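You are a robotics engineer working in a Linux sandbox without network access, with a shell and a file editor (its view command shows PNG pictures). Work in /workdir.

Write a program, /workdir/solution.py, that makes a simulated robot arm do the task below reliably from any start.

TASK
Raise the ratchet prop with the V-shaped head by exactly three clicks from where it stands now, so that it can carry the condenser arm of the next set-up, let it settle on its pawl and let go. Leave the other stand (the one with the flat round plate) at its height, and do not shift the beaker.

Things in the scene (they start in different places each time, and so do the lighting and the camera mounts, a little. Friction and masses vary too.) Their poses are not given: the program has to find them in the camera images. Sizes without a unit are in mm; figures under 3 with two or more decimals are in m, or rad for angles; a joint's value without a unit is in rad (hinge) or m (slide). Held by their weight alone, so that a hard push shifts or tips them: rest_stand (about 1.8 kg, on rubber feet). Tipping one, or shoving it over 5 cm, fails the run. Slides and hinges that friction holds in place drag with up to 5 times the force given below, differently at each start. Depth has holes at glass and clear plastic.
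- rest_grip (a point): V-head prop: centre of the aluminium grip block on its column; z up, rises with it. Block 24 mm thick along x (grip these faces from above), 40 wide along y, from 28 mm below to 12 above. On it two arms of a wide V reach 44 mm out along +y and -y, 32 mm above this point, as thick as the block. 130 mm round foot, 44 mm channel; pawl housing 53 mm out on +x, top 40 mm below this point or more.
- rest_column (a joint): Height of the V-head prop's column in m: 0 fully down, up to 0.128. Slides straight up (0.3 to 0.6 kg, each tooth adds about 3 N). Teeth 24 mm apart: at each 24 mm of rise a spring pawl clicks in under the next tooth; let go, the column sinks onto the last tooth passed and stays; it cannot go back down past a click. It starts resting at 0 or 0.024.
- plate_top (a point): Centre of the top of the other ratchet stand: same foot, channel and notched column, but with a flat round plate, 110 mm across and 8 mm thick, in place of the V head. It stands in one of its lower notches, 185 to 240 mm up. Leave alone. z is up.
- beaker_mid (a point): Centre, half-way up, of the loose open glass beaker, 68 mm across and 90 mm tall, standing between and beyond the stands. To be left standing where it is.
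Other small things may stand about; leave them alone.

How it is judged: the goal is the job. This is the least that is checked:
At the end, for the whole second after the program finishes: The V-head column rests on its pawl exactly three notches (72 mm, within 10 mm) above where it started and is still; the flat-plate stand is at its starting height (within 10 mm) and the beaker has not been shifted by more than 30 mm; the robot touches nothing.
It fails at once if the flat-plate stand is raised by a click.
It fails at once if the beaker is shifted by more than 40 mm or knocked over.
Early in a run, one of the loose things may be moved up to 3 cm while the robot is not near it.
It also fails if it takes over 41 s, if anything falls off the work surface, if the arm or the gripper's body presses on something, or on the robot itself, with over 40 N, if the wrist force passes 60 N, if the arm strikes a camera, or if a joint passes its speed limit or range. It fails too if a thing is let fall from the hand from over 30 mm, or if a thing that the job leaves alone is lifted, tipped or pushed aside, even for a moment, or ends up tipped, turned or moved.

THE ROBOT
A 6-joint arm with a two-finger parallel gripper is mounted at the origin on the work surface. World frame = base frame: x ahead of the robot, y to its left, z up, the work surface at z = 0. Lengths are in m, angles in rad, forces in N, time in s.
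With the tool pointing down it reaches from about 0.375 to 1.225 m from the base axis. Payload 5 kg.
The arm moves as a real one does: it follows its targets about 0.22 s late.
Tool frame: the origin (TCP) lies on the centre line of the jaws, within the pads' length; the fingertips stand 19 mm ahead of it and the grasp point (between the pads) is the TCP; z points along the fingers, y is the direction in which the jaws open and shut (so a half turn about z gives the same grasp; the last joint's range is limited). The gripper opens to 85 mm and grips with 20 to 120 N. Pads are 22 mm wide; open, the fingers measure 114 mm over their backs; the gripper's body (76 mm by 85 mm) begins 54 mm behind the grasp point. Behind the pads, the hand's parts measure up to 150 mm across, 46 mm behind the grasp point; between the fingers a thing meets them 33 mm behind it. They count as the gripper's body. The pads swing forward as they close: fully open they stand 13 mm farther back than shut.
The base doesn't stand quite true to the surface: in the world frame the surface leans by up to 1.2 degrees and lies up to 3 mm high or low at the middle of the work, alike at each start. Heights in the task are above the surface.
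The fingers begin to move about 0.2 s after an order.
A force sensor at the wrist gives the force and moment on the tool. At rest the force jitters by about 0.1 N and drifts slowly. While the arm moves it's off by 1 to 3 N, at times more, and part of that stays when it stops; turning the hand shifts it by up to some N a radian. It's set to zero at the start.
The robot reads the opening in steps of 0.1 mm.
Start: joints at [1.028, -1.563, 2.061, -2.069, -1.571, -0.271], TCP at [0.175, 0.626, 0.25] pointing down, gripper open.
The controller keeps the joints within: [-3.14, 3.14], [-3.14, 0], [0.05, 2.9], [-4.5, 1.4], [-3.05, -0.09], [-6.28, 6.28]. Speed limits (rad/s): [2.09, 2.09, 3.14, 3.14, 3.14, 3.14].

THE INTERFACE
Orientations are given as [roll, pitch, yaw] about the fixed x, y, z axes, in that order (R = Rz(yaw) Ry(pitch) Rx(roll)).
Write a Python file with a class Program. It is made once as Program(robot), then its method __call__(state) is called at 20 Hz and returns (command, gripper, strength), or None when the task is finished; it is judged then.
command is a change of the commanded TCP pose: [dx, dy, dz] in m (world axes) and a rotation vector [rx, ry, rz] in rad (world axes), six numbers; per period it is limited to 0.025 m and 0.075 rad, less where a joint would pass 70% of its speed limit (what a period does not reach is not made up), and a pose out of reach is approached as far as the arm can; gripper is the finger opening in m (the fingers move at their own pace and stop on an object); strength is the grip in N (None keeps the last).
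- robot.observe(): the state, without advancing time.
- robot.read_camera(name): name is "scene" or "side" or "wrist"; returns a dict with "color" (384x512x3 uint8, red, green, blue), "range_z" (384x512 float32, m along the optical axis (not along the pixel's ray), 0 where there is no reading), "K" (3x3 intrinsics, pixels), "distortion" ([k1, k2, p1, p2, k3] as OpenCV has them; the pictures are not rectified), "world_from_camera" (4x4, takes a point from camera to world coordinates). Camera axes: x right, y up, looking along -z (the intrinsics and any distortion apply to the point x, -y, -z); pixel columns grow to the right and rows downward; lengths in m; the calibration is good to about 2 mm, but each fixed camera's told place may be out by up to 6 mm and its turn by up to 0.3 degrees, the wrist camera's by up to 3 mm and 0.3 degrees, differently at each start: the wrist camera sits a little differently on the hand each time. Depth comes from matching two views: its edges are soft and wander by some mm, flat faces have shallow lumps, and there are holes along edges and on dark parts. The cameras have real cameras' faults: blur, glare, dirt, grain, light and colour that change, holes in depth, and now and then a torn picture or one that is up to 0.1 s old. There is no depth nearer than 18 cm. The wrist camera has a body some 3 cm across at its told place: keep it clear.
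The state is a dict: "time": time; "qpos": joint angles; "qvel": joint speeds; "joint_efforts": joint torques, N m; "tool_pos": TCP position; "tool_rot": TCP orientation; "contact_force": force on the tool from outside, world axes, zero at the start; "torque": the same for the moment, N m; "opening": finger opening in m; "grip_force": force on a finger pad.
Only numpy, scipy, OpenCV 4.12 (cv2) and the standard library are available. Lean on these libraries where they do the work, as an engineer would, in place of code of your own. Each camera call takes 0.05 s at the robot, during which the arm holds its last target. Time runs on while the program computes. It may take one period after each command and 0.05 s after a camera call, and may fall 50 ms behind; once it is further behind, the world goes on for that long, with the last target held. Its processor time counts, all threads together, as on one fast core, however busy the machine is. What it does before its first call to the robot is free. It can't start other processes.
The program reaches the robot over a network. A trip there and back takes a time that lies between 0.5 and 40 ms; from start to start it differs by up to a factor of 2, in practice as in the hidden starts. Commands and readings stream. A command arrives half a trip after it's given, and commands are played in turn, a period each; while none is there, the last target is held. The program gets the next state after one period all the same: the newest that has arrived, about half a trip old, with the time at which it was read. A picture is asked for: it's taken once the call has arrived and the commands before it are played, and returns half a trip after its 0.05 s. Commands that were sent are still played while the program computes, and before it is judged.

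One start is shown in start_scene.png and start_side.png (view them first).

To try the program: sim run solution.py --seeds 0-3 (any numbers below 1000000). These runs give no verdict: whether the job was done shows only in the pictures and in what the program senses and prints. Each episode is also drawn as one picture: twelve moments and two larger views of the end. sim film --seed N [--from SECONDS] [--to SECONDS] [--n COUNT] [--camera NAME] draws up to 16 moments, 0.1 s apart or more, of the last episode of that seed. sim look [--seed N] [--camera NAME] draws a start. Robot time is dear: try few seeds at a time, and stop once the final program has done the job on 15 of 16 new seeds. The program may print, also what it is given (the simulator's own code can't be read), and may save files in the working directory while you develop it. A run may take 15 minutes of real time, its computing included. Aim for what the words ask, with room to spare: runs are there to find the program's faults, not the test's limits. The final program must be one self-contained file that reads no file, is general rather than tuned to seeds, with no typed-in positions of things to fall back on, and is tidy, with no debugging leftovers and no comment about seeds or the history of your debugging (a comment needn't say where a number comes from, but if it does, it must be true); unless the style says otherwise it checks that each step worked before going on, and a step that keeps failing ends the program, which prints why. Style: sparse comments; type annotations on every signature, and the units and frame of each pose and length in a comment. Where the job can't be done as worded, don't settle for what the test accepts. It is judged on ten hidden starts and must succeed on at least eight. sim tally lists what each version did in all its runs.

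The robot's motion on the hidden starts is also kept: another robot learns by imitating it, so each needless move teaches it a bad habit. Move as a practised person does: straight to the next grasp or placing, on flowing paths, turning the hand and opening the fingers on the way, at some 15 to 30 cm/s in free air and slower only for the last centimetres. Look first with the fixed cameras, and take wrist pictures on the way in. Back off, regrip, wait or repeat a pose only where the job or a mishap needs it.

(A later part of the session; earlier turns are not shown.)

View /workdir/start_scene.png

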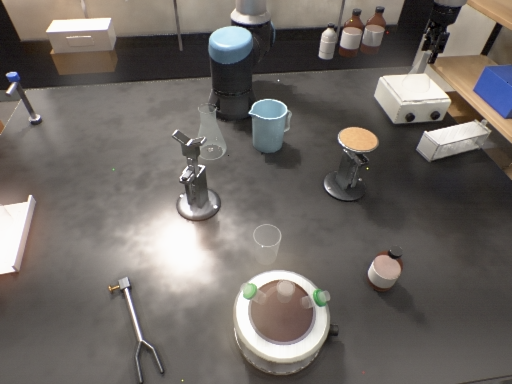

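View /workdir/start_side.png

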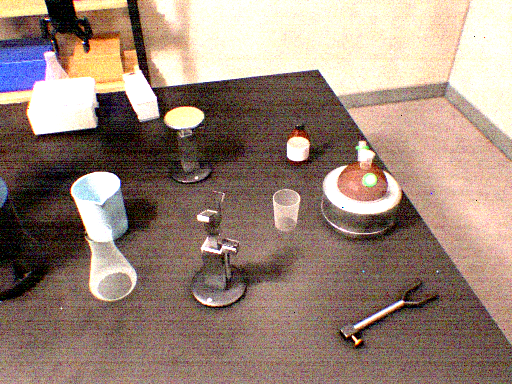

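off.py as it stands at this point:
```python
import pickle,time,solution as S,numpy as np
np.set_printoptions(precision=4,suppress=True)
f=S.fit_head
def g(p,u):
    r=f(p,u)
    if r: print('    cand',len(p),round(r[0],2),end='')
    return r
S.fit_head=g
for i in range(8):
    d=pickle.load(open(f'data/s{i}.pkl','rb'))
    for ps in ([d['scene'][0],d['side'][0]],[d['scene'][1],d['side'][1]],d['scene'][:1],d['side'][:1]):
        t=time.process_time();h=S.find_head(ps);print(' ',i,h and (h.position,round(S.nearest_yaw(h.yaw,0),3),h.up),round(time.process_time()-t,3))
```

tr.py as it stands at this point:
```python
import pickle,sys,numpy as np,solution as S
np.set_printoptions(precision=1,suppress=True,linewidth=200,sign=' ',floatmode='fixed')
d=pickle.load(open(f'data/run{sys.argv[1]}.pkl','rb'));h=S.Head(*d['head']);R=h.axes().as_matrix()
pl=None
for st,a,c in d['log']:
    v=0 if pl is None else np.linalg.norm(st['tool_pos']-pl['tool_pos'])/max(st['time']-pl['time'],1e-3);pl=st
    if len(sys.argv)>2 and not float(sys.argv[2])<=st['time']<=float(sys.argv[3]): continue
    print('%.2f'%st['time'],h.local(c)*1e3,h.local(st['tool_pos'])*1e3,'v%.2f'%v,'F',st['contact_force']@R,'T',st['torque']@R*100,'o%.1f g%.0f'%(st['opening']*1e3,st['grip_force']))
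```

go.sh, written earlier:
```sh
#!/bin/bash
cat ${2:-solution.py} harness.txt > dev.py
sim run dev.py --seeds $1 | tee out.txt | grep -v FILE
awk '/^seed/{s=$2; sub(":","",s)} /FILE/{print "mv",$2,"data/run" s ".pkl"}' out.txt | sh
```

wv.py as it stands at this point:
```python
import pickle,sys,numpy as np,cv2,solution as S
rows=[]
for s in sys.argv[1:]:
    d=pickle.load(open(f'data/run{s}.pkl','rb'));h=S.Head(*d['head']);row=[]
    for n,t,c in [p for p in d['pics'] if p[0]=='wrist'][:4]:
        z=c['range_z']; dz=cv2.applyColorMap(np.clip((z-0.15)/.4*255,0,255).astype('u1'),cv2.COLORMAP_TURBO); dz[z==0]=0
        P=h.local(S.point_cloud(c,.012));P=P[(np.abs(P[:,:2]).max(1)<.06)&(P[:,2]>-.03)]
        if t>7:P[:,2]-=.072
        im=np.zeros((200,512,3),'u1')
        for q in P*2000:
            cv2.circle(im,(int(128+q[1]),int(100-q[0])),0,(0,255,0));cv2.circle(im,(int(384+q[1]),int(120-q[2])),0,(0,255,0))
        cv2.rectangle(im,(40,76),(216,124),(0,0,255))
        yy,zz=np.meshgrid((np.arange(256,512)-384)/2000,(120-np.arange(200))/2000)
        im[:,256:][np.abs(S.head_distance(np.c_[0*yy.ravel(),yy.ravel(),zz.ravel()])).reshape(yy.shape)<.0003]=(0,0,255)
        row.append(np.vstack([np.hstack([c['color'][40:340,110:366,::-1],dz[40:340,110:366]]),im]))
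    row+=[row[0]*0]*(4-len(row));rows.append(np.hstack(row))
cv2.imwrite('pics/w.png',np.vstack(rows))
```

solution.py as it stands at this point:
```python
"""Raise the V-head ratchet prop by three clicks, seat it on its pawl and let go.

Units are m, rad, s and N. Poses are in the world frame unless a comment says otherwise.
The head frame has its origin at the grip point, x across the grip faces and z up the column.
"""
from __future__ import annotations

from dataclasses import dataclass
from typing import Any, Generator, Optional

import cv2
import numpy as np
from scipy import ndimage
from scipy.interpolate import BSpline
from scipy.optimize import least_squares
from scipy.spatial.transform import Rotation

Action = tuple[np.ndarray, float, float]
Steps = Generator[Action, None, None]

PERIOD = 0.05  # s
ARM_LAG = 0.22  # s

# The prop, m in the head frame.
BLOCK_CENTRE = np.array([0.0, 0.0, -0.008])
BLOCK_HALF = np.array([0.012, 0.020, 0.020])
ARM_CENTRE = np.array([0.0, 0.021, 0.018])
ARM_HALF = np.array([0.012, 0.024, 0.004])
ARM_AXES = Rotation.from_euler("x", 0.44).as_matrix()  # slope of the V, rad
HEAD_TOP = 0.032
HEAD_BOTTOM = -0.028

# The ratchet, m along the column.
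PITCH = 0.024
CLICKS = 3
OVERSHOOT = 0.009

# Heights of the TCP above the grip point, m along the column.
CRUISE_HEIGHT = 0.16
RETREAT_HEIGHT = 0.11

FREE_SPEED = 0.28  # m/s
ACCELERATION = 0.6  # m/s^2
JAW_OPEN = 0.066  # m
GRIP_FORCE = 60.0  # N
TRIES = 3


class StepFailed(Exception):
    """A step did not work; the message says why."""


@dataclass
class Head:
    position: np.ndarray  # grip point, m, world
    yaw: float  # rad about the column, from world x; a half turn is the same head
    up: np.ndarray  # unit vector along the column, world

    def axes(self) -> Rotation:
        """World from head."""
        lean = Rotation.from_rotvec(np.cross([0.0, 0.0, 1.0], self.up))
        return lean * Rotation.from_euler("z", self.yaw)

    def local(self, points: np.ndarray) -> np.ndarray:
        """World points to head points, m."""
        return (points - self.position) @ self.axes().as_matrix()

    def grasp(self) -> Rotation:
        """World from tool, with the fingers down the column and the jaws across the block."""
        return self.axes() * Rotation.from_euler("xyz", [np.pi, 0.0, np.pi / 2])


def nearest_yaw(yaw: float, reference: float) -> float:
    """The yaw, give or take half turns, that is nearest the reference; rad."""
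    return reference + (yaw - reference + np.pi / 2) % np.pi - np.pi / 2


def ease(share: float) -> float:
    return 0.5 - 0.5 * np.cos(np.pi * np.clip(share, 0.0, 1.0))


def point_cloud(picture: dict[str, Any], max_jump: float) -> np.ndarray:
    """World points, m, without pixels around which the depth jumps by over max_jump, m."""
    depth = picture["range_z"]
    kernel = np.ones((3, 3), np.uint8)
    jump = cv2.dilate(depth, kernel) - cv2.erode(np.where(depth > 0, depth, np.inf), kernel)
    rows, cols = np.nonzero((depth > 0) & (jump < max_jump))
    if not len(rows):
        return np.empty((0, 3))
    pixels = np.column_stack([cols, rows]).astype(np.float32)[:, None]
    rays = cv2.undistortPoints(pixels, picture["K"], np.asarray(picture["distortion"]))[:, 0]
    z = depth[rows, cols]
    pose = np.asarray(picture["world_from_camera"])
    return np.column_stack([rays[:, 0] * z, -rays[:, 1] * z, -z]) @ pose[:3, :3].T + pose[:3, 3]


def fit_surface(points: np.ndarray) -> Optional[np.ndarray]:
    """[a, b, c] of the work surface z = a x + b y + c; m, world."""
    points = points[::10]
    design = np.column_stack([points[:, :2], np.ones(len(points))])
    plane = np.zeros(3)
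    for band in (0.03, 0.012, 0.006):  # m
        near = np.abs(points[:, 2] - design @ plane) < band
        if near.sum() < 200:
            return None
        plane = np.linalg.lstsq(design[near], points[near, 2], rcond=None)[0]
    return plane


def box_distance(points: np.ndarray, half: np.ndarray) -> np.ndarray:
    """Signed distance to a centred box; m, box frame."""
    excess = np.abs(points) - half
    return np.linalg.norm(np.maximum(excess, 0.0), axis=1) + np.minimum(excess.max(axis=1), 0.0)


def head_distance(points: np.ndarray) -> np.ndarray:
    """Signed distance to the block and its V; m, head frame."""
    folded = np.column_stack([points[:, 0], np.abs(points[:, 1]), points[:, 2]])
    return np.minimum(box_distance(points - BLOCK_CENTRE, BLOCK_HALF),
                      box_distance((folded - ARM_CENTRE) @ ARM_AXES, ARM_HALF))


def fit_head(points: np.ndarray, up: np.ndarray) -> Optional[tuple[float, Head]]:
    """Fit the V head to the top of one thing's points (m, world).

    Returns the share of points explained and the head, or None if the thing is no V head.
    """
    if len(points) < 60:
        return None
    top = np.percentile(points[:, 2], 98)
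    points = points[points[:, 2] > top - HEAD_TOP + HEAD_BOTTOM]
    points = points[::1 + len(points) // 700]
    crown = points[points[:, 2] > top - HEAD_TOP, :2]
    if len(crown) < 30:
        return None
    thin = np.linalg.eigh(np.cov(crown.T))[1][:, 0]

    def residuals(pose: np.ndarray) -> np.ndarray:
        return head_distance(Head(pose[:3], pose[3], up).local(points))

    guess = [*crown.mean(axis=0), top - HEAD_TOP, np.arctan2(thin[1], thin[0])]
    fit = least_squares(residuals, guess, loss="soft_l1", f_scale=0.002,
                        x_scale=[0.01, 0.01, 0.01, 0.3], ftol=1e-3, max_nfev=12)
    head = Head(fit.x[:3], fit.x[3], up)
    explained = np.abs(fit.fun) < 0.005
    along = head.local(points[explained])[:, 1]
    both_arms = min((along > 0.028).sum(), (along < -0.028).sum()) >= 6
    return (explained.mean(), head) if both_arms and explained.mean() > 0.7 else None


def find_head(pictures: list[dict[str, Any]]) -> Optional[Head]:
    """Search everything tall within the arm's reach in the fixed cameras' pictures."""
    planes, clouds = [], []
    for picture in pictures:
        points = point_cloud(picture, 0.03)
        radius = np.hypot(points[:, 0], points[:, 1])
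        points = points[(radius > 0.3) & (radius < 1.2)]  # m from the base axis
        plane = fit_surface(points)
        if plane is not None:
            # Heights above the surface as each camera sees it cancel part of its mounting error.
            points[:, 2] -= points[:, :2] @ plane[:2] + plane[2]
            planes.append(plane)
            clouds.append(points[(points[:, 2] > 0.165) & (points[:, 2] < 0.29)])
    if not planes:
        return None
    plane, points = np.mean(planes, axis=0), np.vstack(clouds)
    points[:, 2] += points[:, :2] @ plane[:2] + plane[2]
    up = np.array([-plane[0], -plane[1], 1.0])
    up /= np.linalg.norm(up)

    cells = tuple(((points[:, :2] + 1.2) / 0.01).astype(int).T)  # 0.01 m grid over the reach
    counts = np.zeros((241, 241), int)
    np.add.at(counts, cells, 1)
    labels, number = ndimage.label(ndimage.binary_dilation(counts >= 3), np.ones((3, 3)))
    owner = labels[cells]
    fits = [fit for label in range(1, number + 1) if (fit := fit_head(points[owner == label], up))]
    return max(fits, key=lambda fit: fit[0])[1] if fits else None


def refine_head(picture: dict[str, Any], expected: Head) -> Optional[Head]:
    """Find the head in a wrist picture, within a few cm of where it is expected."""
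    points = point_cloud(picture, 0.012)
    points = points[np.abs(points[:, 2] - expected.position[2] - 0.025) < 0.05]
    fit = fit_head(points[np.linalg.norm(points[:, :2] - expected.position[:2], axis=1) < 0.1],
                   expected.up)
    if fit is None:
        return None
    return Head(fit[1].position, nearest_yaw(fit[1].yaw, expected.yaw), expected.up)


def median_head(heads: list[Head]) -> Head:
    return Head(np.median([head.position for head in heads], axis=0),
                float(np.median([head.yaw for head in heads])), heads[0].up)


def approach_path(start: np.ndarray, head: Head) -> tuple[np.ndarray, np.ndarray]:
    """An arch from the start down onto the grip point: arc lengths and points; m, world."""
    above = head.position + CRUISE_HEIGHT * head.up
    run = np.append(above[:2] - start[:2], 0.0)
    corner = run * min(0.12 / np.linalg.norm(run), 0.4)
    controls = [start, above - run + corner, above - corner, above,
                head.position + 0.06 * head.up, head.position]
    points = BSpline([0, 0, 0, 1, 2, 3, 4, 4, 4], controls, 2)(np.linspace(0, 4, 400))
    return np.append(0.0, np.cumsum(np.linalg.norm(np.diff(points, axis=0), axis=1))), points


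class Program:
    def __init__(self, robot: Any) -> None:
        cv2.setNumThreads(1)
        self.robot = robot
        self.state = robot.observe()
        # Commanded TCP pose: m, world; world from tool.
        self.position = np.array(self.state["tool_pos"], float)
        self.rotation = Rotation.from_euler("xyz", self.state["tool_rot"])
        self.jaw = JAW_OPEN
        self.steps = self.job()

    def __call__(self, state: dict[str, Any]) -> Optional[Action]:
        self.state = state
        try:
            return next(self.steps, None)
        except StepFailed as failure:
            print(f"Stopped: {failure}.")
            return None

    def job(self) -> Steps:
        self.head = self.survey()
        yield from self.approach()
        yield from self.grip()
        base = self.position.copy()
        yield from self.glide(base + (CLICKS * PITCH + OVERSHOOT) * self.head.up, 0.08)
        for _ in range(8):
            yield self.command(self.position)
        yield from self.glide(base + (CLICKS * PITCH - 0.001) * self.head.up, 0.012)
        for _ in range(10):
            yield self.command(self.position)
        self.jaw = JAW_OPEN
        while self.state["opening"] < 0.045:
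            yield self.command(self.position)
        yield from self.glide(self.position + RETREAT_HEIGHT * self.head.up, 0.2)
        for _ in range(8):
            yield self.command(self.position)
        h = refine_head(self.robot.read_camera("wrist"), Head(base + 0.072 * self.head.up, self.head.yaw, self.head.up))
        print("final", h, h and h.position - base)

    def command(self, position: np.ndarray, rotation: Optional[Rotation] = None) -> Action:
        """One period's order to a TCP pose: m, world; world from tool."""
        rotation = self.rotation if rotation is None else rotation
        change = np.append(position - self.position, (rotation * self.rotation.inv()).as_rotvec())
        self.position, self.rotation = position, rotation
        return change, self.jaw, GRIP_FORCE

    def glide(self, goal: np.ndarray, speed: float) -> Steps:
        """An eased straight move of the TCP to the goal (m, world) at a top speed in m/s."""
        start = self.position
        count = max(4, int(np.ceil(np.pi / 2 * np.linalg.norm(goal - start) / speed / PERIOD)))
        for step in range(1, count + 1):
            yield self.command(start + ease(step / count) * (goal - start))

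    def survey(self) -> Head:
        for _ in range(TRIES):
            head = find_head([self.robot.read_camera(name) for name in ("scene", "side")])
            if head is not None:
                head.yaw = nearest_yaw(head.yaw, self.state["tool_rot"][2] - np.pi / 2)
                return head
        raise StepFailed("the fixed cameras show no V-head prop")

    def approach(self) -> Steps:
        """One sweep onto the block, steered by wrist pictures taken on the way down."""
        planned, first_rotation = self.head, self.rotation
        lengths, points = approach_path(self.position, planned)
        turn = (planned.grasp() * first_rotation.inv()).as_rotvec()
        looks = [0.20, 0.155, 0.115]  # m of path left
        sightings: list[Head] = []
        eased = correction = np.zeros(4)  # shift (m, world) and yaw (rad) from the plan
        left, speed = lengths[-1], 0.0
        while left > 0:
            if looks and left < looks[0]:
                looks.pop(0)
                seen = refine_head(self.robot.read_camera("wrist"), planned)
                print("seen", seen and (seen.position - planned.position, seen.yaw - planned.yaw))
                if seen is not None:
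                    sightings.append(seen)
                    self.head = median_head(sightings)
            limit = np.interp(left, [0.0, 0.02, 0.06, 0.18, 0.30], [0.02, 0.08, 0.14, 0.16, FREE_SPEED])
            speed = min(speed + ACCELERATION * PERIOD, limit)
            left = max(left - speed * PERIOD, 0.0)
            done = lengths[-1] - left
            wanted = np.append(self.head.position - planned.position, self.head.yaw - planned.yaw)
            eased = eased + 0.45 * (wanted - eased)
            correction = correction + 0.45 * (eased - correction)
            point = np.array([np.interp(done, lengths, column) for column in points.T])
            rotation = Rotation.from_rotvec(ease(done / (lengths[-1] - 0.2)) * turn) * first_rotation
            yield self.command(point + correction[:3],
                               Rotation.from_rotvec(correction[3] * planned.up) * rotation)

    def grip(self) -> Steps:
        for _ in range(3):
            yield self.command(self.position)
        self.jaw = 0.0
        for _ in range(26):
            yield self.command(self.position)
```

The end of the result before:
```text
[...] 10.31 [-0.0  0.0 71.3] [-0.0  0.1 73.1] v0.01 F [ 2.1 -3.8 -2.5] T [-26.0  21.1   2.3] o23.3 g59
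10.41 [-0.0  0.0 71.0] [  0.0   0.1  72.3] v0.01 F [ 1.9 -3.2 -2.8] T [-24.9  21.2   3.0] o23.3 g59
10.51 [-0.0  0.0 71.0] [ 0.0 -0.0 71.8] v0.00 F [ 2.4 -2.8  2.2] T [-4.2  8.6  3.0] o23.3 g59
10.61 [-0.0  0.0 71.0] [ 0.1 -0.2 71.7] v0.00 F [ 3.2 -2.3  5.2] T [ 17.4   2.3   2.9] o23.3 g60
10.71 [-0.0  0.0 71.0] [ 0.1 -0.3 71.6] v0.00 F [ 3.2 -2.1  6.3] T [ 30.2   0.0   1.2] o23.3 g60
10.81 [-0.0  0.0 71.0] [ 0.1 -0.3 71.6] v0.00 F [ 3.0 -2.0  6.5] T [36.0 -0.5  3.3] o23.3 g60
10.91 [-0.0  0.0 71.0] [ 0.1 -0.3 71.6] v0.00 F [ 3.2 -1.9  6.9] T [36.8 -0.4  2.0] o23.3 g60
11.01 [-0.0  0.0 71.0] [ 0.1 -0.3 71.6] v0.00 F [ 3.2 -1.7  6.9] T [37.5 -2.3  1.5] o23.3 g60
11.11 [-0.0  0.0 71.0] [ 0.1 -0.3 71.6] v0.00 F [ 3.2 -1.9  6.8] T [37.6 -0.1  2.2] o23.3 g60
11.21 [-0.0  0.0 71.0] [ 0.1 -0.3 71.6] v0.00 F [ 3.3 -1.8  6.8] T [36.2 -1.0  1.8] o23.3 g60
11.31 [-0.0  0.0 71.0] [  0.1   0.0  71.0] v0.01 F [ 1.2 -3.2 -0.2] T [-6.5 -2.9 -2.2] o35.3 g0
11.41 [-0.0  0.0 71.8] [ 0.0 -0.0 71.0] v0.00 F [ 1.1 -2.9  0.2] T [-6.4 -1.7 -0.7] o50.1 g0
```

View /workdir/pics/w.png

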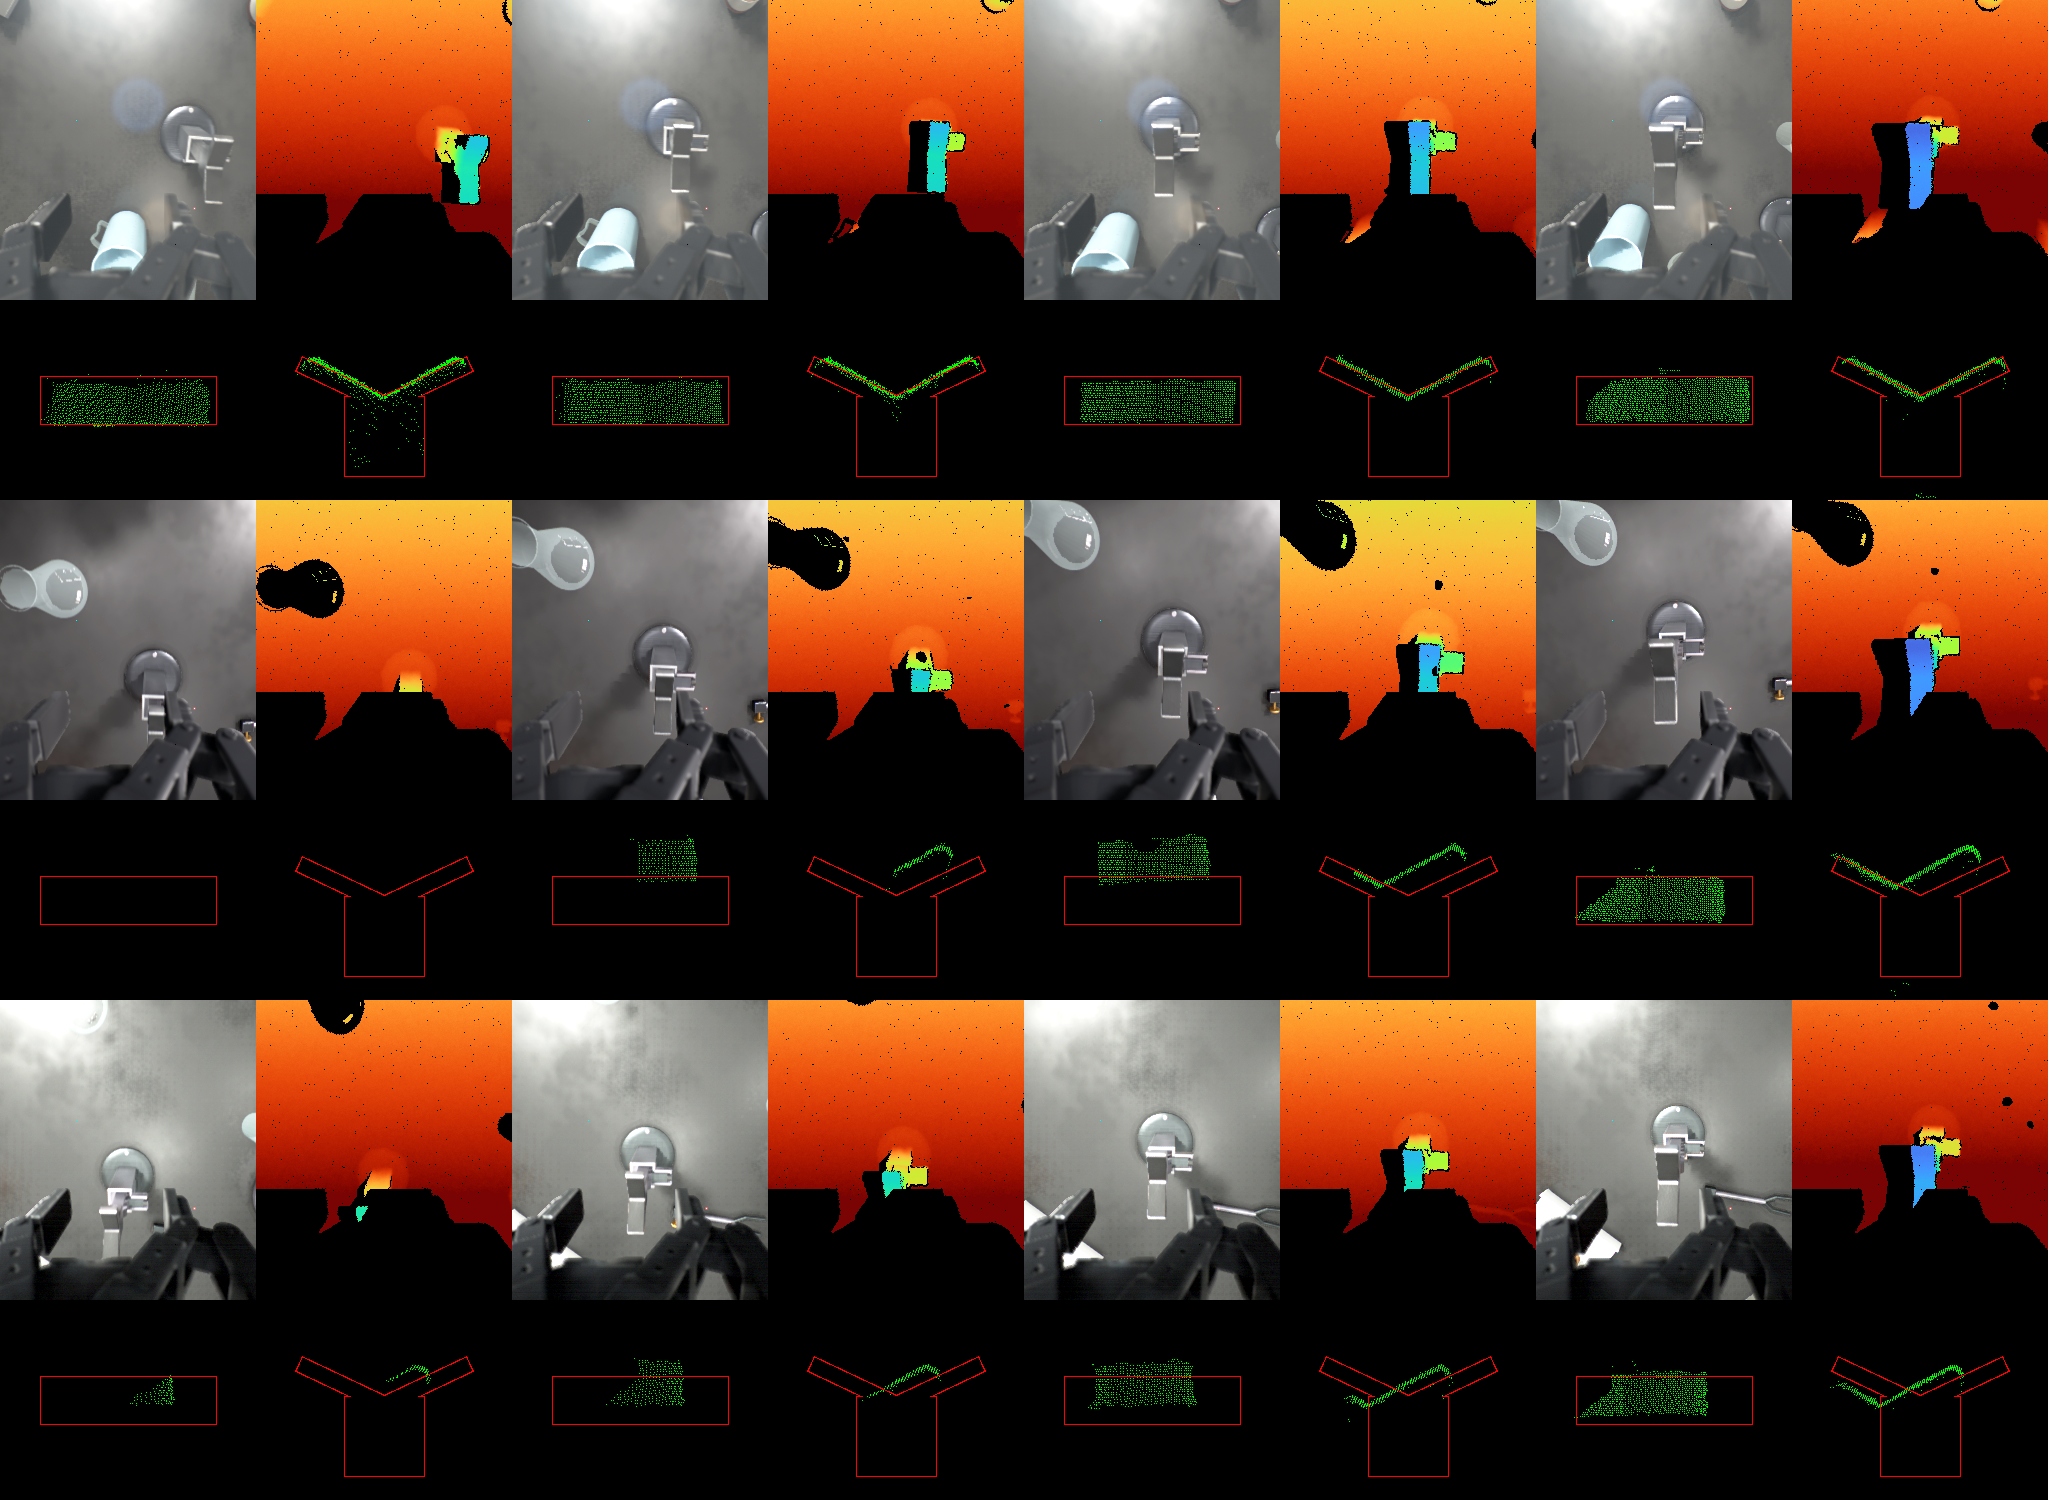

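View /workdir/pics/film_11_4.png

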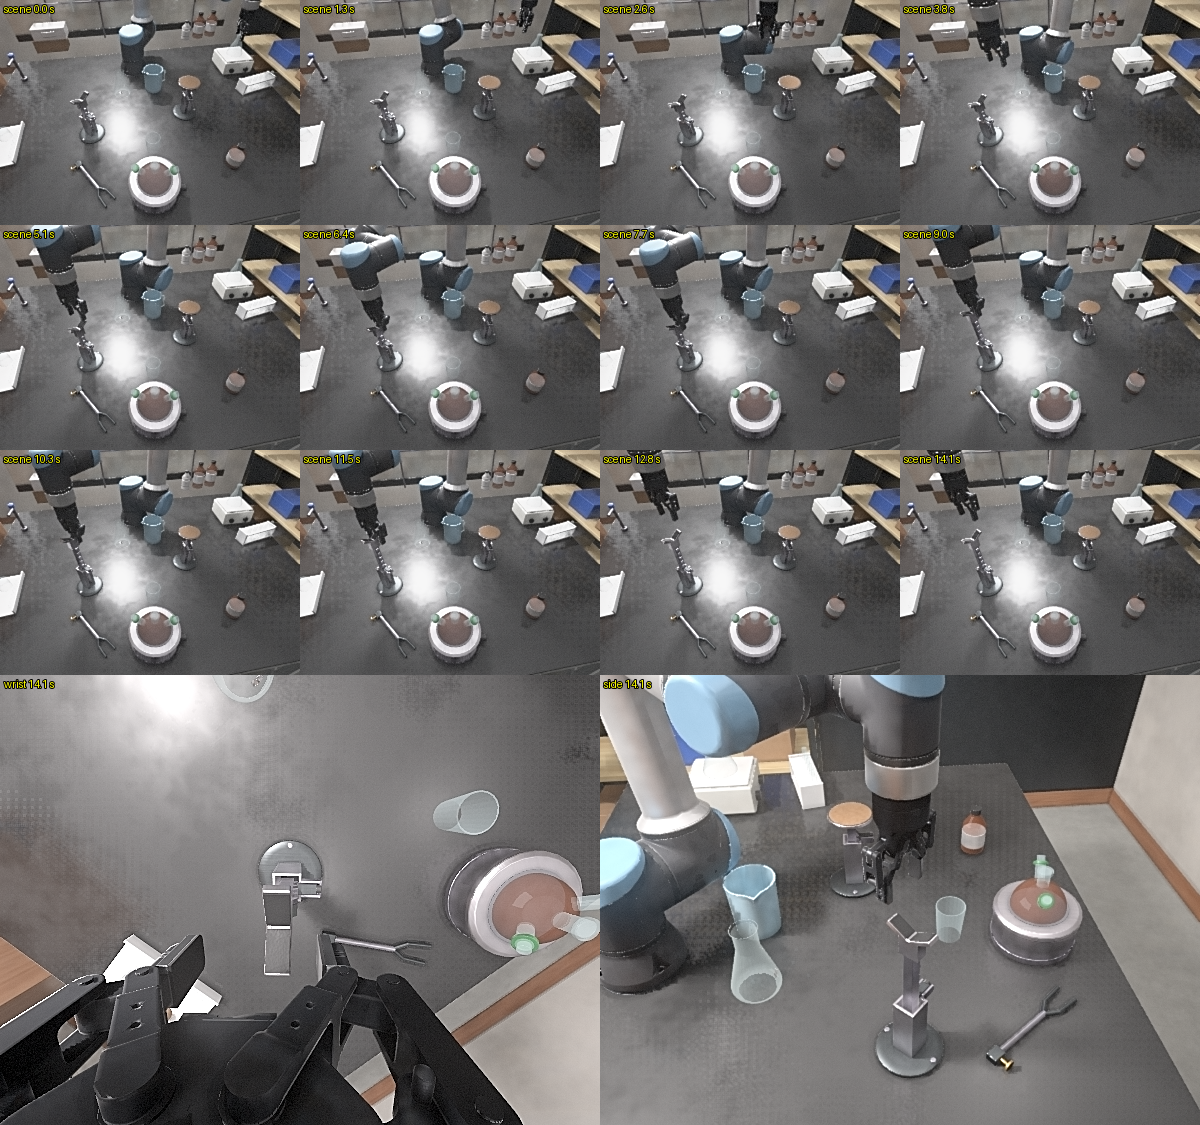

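```bash
cd /workdir; cat > ed.py <<'E'
s=open('solution.py').read()
def between(a,b,new):
    global s
    i=s.index(a); j=s.index(b,i) if b else len(s)
    s=s[:i]+new+s[j:]
between('PERIOD = ','# The prop','PERIOD = 0.05  # s\n\n')
between('HEAD_TOP = ','class StepFailed','''ARM_REACH = 0.044
HEAD_TOP = 0.032
HEAD_BOTTOM = -0.028

# The ratchet, m along the column.
PITCH = 0.024
RISE = 3 * PITCH
OVERSHOOTS = (0.010, 0.016)  # past the last click, per try; well short of the next one

# Heights of the TCP above the grip point, m along the column.
GRASP_HEIGHT = 0.002
CRUISE_HEIGHT = 0.17
CLEAR_HEIGHT = 0.115

# The approach, by m of path still to go.
LOOKS = (0.16, 0.12, 0.085)
SPEED_MARKS = (0.0, 0.015, 0.05, 0.17, 0.28)
SPEEDS = (0.03, 0.09, 0.15, 0.17, 0.28)  # m/s
ACCELERATION = 0.6  # m/s^2

JAW_OPEN = 0.085  # m
GRIP_FORCE = 60.0  # N
BUMP_FORCE = 15.0  # N
JAM_FORCE = 20.0  # N: about where the foot would leave the surface
SEAT_FORCE = 2.5  # N
TRIES = 3


''')
between('def fit_head','def find_head','''def upper_part(points: np.ndarray) -> tuple[np.ndarray, np.ndarray, float]:
    """A thing's points as deep as the head, those as deep as the V, and its top z; m, world."""
    top = np.percentile(points[:, 2], 98)
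    points = points[points[:, 2] > top - HEAD_TOP + HEAD_BOTTOM]
    points = points[::1 + len(points) // 700]
    return points, points[points[:, 2] > top - HEAD_TOP], top


def fit_head(points: np.ndarray, guess: Head) -> tuple[Head, np.ndarray]:
    """Fit the head's shape to points (m, world); also returns which points it explains."""
    def residuals(pose: np.ndarray) -> np.ndarray:
        return head_distance(Head(pose[:3], pose[3], guess.up).local(points))

    fit = least_squares(residuals, [*guess.position, guess.yaw], loss="soft_l1", f_scale=0.002,
                        x_scale=[0.01, 0.01, 0.01, 0.3], ftol=1e-3, max_nfev=15)
    return Head(fit.x[:3], fit.x[3], guess.up), np.abs(fit.fun) < 0.005


def recognise_head(points: np.ndarray, up: np.ndarray) -> Optional[tuple[float, Head]]:
    """The share of a thing's points (m, world) that a V head explains, and that head, if any."""
    if len(points) < 60:
        return None
    points, crown, top = upper_part(points)
    if len(crown) < 30:
        return None
    thin = np.linalg.eigh(np.cov(crown[:, :2].T))[1][:, 0]
    centre = np.append(crown[:, :2].mean(axis=0), top - HEAD_TOP)
    head, explained = fit_head(points, Head(centre, np.arctan2(thin[1], thin[0]), up))
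    along = head.local(points[explained])[:, 1]  # m, head frame
    both_arms = min((along > 0.028).sum(), (along < -0.028).sum()) >= 6
    return (explained.mean(), head) if both_arms and explained.mean() > 0.75 else None


''')
s=s.replace("    fits = [fit for label in range(1, number + 1) if (fit := fit_head(points[owner == label], up))]","    fits = [fit for label in range(1, number + 1)\n            if (fit := recognise_head(points[owner == label], up))]")
between('def refine_head','def median_head','''def centre_between_edges(points: np.ndarray, head: Head) -> Optional[Head]:
    """Put the head on the midline of those strips of the V that show in full width.

    The points are m, world; the lengths below are m in the head frame.
    """
    local = head.local(points)
    local = local[(np.abs(local[:, 0]) < 0.02) & (local[:, 2] > 0.008)]
    strips = np.floor(local[:, 1] / 0.004)
    middles = []
    for strip in np.unique(strips):
        across, along = local[strips == strip, :2].T
        if len(across) >= 20 and abs(np.ptp(across) - 2 * BLOCK_HALF[0]) < 0.005:
            middles.append([along.mean(), (across.min() + across.max()) / 2])
    if len(middles) < 6:
        return None
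    along, across = np.array(middles).T
    slope = theilslopes(across, along)[0]
    shift = head.axes().apply([np.median(across - slope * along), 0.0, 0.0])
    return Head(head.position + shift, head.yaw - np.arctan(slope), head.up)


def refine_head(picture: dict[str, Any], expected: Head) -> Optional[Head]:
    """Find the head in a wrist picture, within a few cm of where it is expected."""
    points = point_cloud(picture, 0.012, 0.33)
    local = expected.local(points)  # m, head frame
    points = points[(np.abs(local - [0.0, 0.0, 0.02]) < [0.06, 0.09, 0.04]).all(axis=1)]
    if len(points) < 200:
        return None
    # A finger's depth shadow may hide the far arm, so start from the tip on the camera's side.
    sample, crown, top = upper_part(points)
    crown = expected.local(crown)
    offset = [np.median(crown[:, 0]), np.percentile(crown[:, 1], 99) - ARM_REACH,
              top - HEAD_TOP - expected.position[2]]
    head, explained = fit_head(sample, expected.moved(expected.axes().apply(offset)))
    return centre_between_edges(points, head) if explained.mean() > 0.75 else None


''')
between('def point_cloud','    depth =','''def point_cloud(picture: dict[str, Any], max_jump: float, max_depth: float) -> np.ndarray:
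    """World points, m, out to max_depth and away from depth jumps of over max_jump; both m."""
''')
s=s.replace("(depth > 0) & (jump","(depth > 0) & (depth < max_depth) & (jump").replace("point_cloud(picture, 0.03)","point_cloud(picture, 0.03, 2.5)")
s=s.replace("import Rotation\n","import Rotation\nfrom scipy.stats import theilslopes\n")
s=s.replace('''    def grasp(self)''','''    def moved(self, shift: np.ndarray) -> Head:
        """The same head after a shift; m, world."""
        return Head(self.position + shift, self.yaw, self.up)

    def grasp(self)''')
between('def approach_path',None,'''def approach_path(start: np.ndarray, head: Head) -> tuple[np.ndarray, np.ndarray]:
    """An arch from the start down onto the block: arc lengths and TCP points; m, world."""
    above = head.position + CRUISE_HEIGHT * head.up
    run = np.append(above[:2] - start[:2], 0.0)
    corner = run * 0.1 / max(np.linalg.norm(run), 0.25)
    controls = [start, above - run + corner, above - corner, above,
                head.position + 0.08 * head.up, head.position + GRASP_HEIGHT * head.up]
    points = BSpline([0, 0, 0, 1, 2, 3, 4, 4, 4], controls, 2)(np.linspace(0, 4, 400))
    return np.append(0.0, np.cumsum(np.linalg.norm(np.diff(points, axis=0), axis=1))), points


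class Program:
    def __init__(self, robot: Any) -> None:
        cv2.setNumThreads(1)
        self.robot = robot
        self.state = robot.observe()
        # Commanded TCP pose: m, world; world from tool.
        self.position = np.array(self.state["tool_pos"], float)
        self.rotation = Rotation.from_euler("xyz", self.state["tool_rot"])
        self.jaw = JAW_OPEN
        self.tare = np.zeros(3)  # force reading of the empty hand; N, world
        self.steps = self.job()

    def __call__(self, state: dict[str, Any]) -> Optional[Action]:
        self.state = state
        try:
            return next(self.steps, None)
        except StepFailed as failure:
            print(f"Stopped: {failure}.")
            return None

    def job(self) -> Steps:
        head = yield from self.take_hold()
        try:
            yield from self.raise_column(head.up)
        except StepFailed:
            yield from self.let_go(head, CLEAR_HEIGHT)
            raise
        head = head.moved(RISE * head.up)
        yield from self.let_go(head, CLEAR_HEIGHT)
        self.confirm(head)

    def command(self, position: np.ndarray, rotation: Optional[Rotation] = None) -> Action:
        """One period's order to a TCP pose: m, world; world from tool."""
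        rotation = self.rotation if rotation is None else rotation
        change = np.append(position - self.position, (rotation * self.rotation.inv()).as_rotvec())
        self.position, self.rotation = position, rotation
        return change, self.jaw, GRIP_FORCE

    def glide(self, goal: np.ndarray, speed: float) -> Steps:
        """An eased straight move of the TCP to the goal (m, world) at a top speed in m/s."""
        start = self.position
        count = max(1, int(np.ceil(np.pi / 2 * np.linalg.norm(goal - start) / speed / PERIOD)))
        for step in range(1, count + 1):
            yield self.command(start + ease(step / count) * (goal - start))

    def halt(self) -> Steps:
        """Take back the part of the commanded move that the arm has not made yet."""
        yield from self.glide(np.array(self.state["tool_pos"]), 0.45)

    def force(self) -> np.ndarray:
        """Force on the hand; N, world."""
        return self.state["contact_force"] - self.tare

    def take_hold(self) -> Generator[Action, None, Head]:
        for _ in range(TRIES):
            head = self.survey()
            try:
                head = yield from self.approach(head)
                yield from self.grip()
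                return head
            except StepFailed as failure:
                print(f"Backing off: {failure}.")
                yield from self.let_go(head, CRUISE_HEIGHT - head.local(self.position)[2])
        raise StepFailed(f"no hold on the grip block in {TRIES} tries")

    def survey(self) -> Head:
        for _ in range(2 * TRIES):
            pictures = [self.robot.read_camera(name) for name in ("scene", "side")]
            head = find_head(pictures) or find_head(pictures[:1]) or find_head(pictures[1:])
            if head is not None:
                head.yaw = nearest_yaw(head.yaw, self.state["tool_rot"][2] - np.pi / 2)
                return head
        raise StepFailed("the fixed cameras show no V-head prop")

    def approach(self, planned: Head) -> Generator[Action, None, Head]:
        """One sweep onto the block, steered by wrist pictures taken on the way down."""
        head, first_rotation = planned, self.rotation
        lengths, points = approach_path(self.position, planned)
        turn = (planned.grasp() * first_rotation.inv()).as_rotvec()
        turn_length = max(lengths[-1] - 0.2, 0.05)  # m of path
        looks = list(LOOKS)
        sightings: list[Head] = []
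        eased = correction = np.zeros(4)  # shift (m, world) and yaw (rad) from the plan
        left, speed = lengths[-1], 0.0
        while left > 0:
            if np.linalg.norm(self.force()) > BUMP_FORCE:
                yield from self.halt()
                raise StepFailed("the hand met something on the way in")
            if looks and left < looks[0]:
                looks.pop(0)
                if seen := refine_head(self.robot.read_camera("wrist"), head):
                    sightings.append(seen)
                    head = median_head(sightings)
                if not looks and not sightings:
                    raise StepFailed("the wrist camera does not show the head")
            speed = min(speed + ACCELERATION * PERIOD, np.interp(left, SPEED_MARKS, SPEEDS))
            left = max(left - speed * PERIOD, 0.0)
            done = lengths[-1] - left
            wanted = np.append(head.position - planned.position, head.yaw - planned.yaw)
            eased = eased + 0.45 * (wanted - eased)
            correction = correction + 0.45 * (eased - correction)
            point = np.array([np.interp(done, lengths, column) for column in points.T])
            rotation = Rotation.from_rotvec(ease(done / turn_length) * turn) * first_rotation
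            yield self.command(point + correction[:3],
                               Rotation.from_rotvec(correction[3] * planned.up) * rotation)
        return head

    def grip(self) -> Steps:
        """Close while the arm settles, and check that the block is what the jaws hold."""
        self.jaw = 0.0
        empty = [self.state["contact_force"]]
        for _ in range(40):
            yield self.command(self.position)
            if self.state["opening"] > 0.045:  # m
                empty.append(self.state["contact_force"])
            if (self.state["grip_force"] > GRIP_FORCE / 2) and self.holding():
                self.tare = np.median(empty[-5:], axis=0)
                return
        raise StepFailed(f"the jaws closed to {self.state['opening'] * 1000:.0f} mm")

    def holding(self) -> bool:
        return abs(self.state["opening"] - 2 * BLOCK_HALF[0]) < 0.003  # m

    def raise_column(self, up: np.ndarray) -> Steps:
        seat = self.position + RISE * up  # TCP with the column on its new tooth; m, world
        for overshoot in OVERSHOOTS:
            yield from self.lift(seat + overshoot * up, up)
            if (yield from self.lower(seat, up)):
                rise = RISE + (self.state["tool_pos"] - seat) @ up
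                print(f"The pawl took the weight {rise * 1000:.1f} mm above the start.")
                return
        raise StepFailed("the pawl does not hold at the third notch")

    def lift(self, goal: np.ndarray, up: np.ndarray) -> Steps:
        """Draw the column up until the TCP is at the goal; m, world."""
        strained = 0
        for action in self.glide(goal, 0.11):
            yield action
            strained = strained + 1 if -self.force() @ up > JAM_FORCE else 0
            if strained >= 3 or not self.holding():
                yield from self.halt()
                raise StepFailed("the column is jammed" if strained else "the block slipped out")

    def lower(self, seat: np.ndarray, up: np.ndarray) -> Generator[Action, None, bool]:
        """Lower the TCP to the seat (m, world), then creep on; true once the pawl pushes back."""
        for depth, speed in ((0.0005, 0.028), (0.003, 0.003)):  # m below the seat, m/s
            for action in self.glide(seat - depth * up, speed):
                yield action
                if self.force() @ up > SEAT_FORCE:
                    return True
        return False

    def let_go(self, head: Head, distance: float) -> Steps:
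        """Open the jaws and withdraw by a distance in m up the column."""
        self.jaw = JAW_OPEN
        if self.holding():
            yield from self.halt()
        for _ in range(30):
            if self.state["opening"] > 2 * BLOCK_HALF[0] + 0.003:  # m
                break
            yield self.command(self.position)
        else:
            raise StepFailed("the jaws do not open")
        yield from self.glide(self.position + distance * head.up, 0.25)
        for _ in range(15):
            if np.linalg.norm(self.state["tool_pos"] - self.position) < 0.005:  # m
                break
            yield self.command(self.position)

    def confirm(self, expected: Head) -> None:
        """Check from above that the released head stayed at its new height."""
        for _ in range(TRIES):
            seen = refine_head(self.robot.read_camera("wrist"), expected)
            if seen and abs(error := expected.local(seen.position)[2]) < PITCH / 2:
                print(f"Done: the released head shows {(RISE + error) * 1000:.0f} mm higher.")
                return
        raise StepFailed("the wrist camera does not show the head three notches up")
''')
open('solution.py','w').write(s)
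E
python3 ed.py; sed -i 's/S.point_cloud(c,.012)/S.point_cloud(c,.012,.33)/; s/if t>7:/if t>d["log"][-1][0]["time"]-.5:/' wv.py
cat > off2.py <<'E'
import pickle,sys,time,numpy as np,solution as S
np.set_printoptions(precision=1,suppress=True,floatmode='fixed')
for s in sys.argv[1:]:
    d=pickle.load(open(f'data/run{s}.pkl','rb'));h=S.Head(*d['head']);L=d['log']
    f=S.find_head([p[2] for p in d['pics'][:2]]);print(s,'fixed',h.local(f.position)*1e3,'%.3f'%(S.nearest_yaw(f.yaw,h.yaw)-h.yaw),'yaw %.2f'%h.yaw)
    for n,t,c in d['pics']:
        if n!='wrist':continue
        e=h.moved(.072*h.up) if t>L[-1][0]['time']-.5 else h
        t0=time.process_time();r=S.refine_head(c,e)
        print('    t%.2f'%t,'cam',e.local(c['world_from_camera'][:3,3])*1e3,r and '%s %.3f'%(e.local(r.position)*1e3,r.yaw-e.yaw),'%.0fms'%((time.process_time()-t0)*1e3))
E
export OMP_NUM_THREADS=1; python3 off2.py 2 3 4; python3 off.py | grep -c None
```

```text
2 fixed [ -7.2 -12.8  -1.4] 0.077 yaw -0.75
    t2.27 cam [-92.7  82.4 283.8] [-1.6  0.0  0.1] -0.004 9ms
    t2.64 cam [-27.0  73.7 281.4] [-0.9  0.3 -0.0] 0.013 7ms
    t2.95 cam [ 12.5  72.0 263.1] [-1.0  0.4 -0.2] -0.010 7ms
    t11.17 cam [ 23.8  70.7 231.7] [ 0.0  0.8 -0.3] -0.003 7ms
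3 fixed [ 0.0 -0.0 -0.0] 0.000 yaw 0.18
    t3.58 cam [ 12.7 166.8 285.5] None 1ms
    t3.89 cam [ 18.4 115.7 282.6] [ 19.4 -15.8   5.2] -0.005 8ms
    t4.20 cam [ 22.5  81.9 264.5] [ 19.2 -14.8   5.4] -0.057 7ms
    t12.46 cam [ 23.7  70.6 232.1] [  0.7 -13.4   5.2] 0.014 6ms
4 fixed [0.0 0.0 0.0] 0.000 yaw 0.81
    t3.82 cam [ 66.5 162.2 285.1] None 2ms
    t4.13 cam [ 43.9 114.5 282.8] [  9.2 -23.1  -4.4] 0.018 9ms
    t4.49 cam [ 29.9  83.8 268.1] [  7.0 -22.0  -4.8] -0.038 6ms
    t12.71 cam [ 23.7  70.6 232.1] [  2.5 -21.5  -4.5] -0.029 6ms
0
Traceback (most recent call last):
  File "/workdir/off.py", line 12, in <module>
    t=time.process_time();h=S.find_head(ps);print(' ',i,h and (h.position,round(S.nearest_yaw(h.yaw,0),3),h.up),round(time.process_time()-t,3))
                            ~~~~~~~~~~~^^^^
  File "/workdir/solution.py", line 195, in find_head
    if (fit := recognise_head(points[owner == label], up))]
               ~~~~~~~~~~~~~~^^^^^^^^^^^^^^^^^^^^^^^^^^^^
  File "/workdir/solution.py", line 163, in recognise_head
    head, explained = fit_head(points, Head(centre, np.arctan2(thin[1], thin[0]), up))
                      ~~~~~~~~^^^^^^^^^^^^^^^^^^^^^^^^^^^^^^^^^^^^^^^^^^^^^^^^^^^^^^^^
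  File "/workdir/off.py", line 6, in g
    if r: print('    cand',len(p),round(r[0],2),end='')
                                  ~~~~~^^^^^^^^
TypeError: type Head doesn't define __round__ method
```

```bash
cd /workdir; export OMP_NUM_THREADS=1; sed -i 's/S.fit_head/S.recognise_head/g' off.py; python3 off.py | awk 'NR%4==1||NR%4==2' | cut -c1-70; ./go.sh 3-6; python3 off2.py 3 4 5 6; python3 tr.py 3 3.7 20
```

```text
    cand 732 0.97  0 (array([0.5477, 0.1817, 0.2144]), np.float64(-0.7
    cand 738 0.94  0 (array([0.5493, 0.1825, 0.2143]), np.float64(-0.8
    cand 580 0.96  1 (array([0.5814, 0.1553, 0.1872]), np.float64(-0.2
    cand 535 0.96  1 (array([0.5808, 0.1564, 0.1872]), np.float64(-0.2
    cand 681 0.98  2 (array([0.4841, 0.1894, 0.2123]), np.float64(-0.7
    cand 657 0.98  2 (array([0.4836, 0.1877, 0.2111]), np.float64(-0.7
    cand 784 0.94  3 (array([ 0.4529, -0.2368,  0.1888]), np.float64(0
    cand 727 0.95  3 (array([ 0.4526, -0.2366,  0.1876]), np.float64(0
    cand 1165 0.99  4 (array([ 0.5379, -0.2725,  0.2195]), np.float64(
    cand 1149 0.98  4 (array([ 0.5375, -0.2717,  0.2186]), np.float64(
    cand 712 0.96  5 (array([0.6052, 0.1989, 0.2183]), np.float64(-0.2
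    cand 682 0.99  5 (array([0.6057, 0.1993, 0.2186]), np.float64(-0.2
    cand 475 0.95  6 (array([0.5394, 0.1964, 0.1923]), np.float64(-0.2
    cand 453 0.95  6 (array([0.5388, 0.1955, 0.1933]), np.float64(-0.2
    cand 598 0.96  7 (array([0.5256, 0.2288, 0.1911]), np.float64(-0.8
    cand 578 0.97  7 (array([0.5277, 0.2304, 0.19  ]), np.float64(-0.8
seed 3: ran (10.47 s, 0.07 s of it while the program computed)
  peaks (forces smoothed over 0.04 s; joint_speed as a share of its limit): {'wrist_N': 10.25, 'joint_speed': 0.4}
  printed:
    The pawl took the weight 72.0 mm above the start.
    Done: the released head shows 72 mm higher.
seed 4: ran (10.66 s, 0.05 s of it while the program computed)
  peaks (forces smoothed over 0.04 s; joint_speed as a share of its limit): {'wrist_N': 8.96, 'joint_speed': 0.39}
  printed:
    The pawl took the weight 72.2 mm above the start.
    Done: the released head shows 72 mm higher.
seed 5: ran (10.35 s, 0.07 s of it while the program computed)
  peaks (forces smoothed over 0.04 s; joint_speed as a share of its limit): {'wrist_N': 12.06, 'joint_speed': 0.24}
  printed:
    The pawl took the weight 70.3 mm above the start.
    Done: the released head shows 72 mm higher.
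seed 6: ran (9.19 s, 0.07 s of it while the program computed)
  peaks (forces smoothed over 0.04 s; joint_speed as a share of its limit): {'wrist_N': 11.59, 'joint_speed': 0.25}
  printed:
    The pawl took the weight 72.0 mm above the start.
    Done: the released head shows 72 mm higher.
seed 3 drawn, picture: /workdir/pics/film_15_3.png
seed 4 drawn, picture: /workdir/pics/film_15_4.png
seed 5 drawn, picture: /workdir/pics/film_15_5.png
seed 6 drawn, picture: /workdir/pics/film_15_6.png
4 run
Traceback (most recent call last):
  File "/workdir/off2.py", line 4, in <module>
    d=pickle.load(open(f'data/run{s}.pkl','rb'));h=S.Head(*d['head']);L=d['log']
                                                   ~~~~~~^^^^^^^^^^^^
TypeError: solution.Head() argument after * must be an iterable, not NoneType
Traceback (most recent call last):
  File "/workdir/tr.py", line 3, in <module>
    d=pickle.load(open(f'data/run{sys.argv[1]}.pkl','rb'));h=S.Head(*d['head']);R=h.axes().as_matrix()
                                                             ~~~~~~^^^^^^^^^^^^
TypeError: solution.Head() argument after * must be an iterable, not NoneType
```

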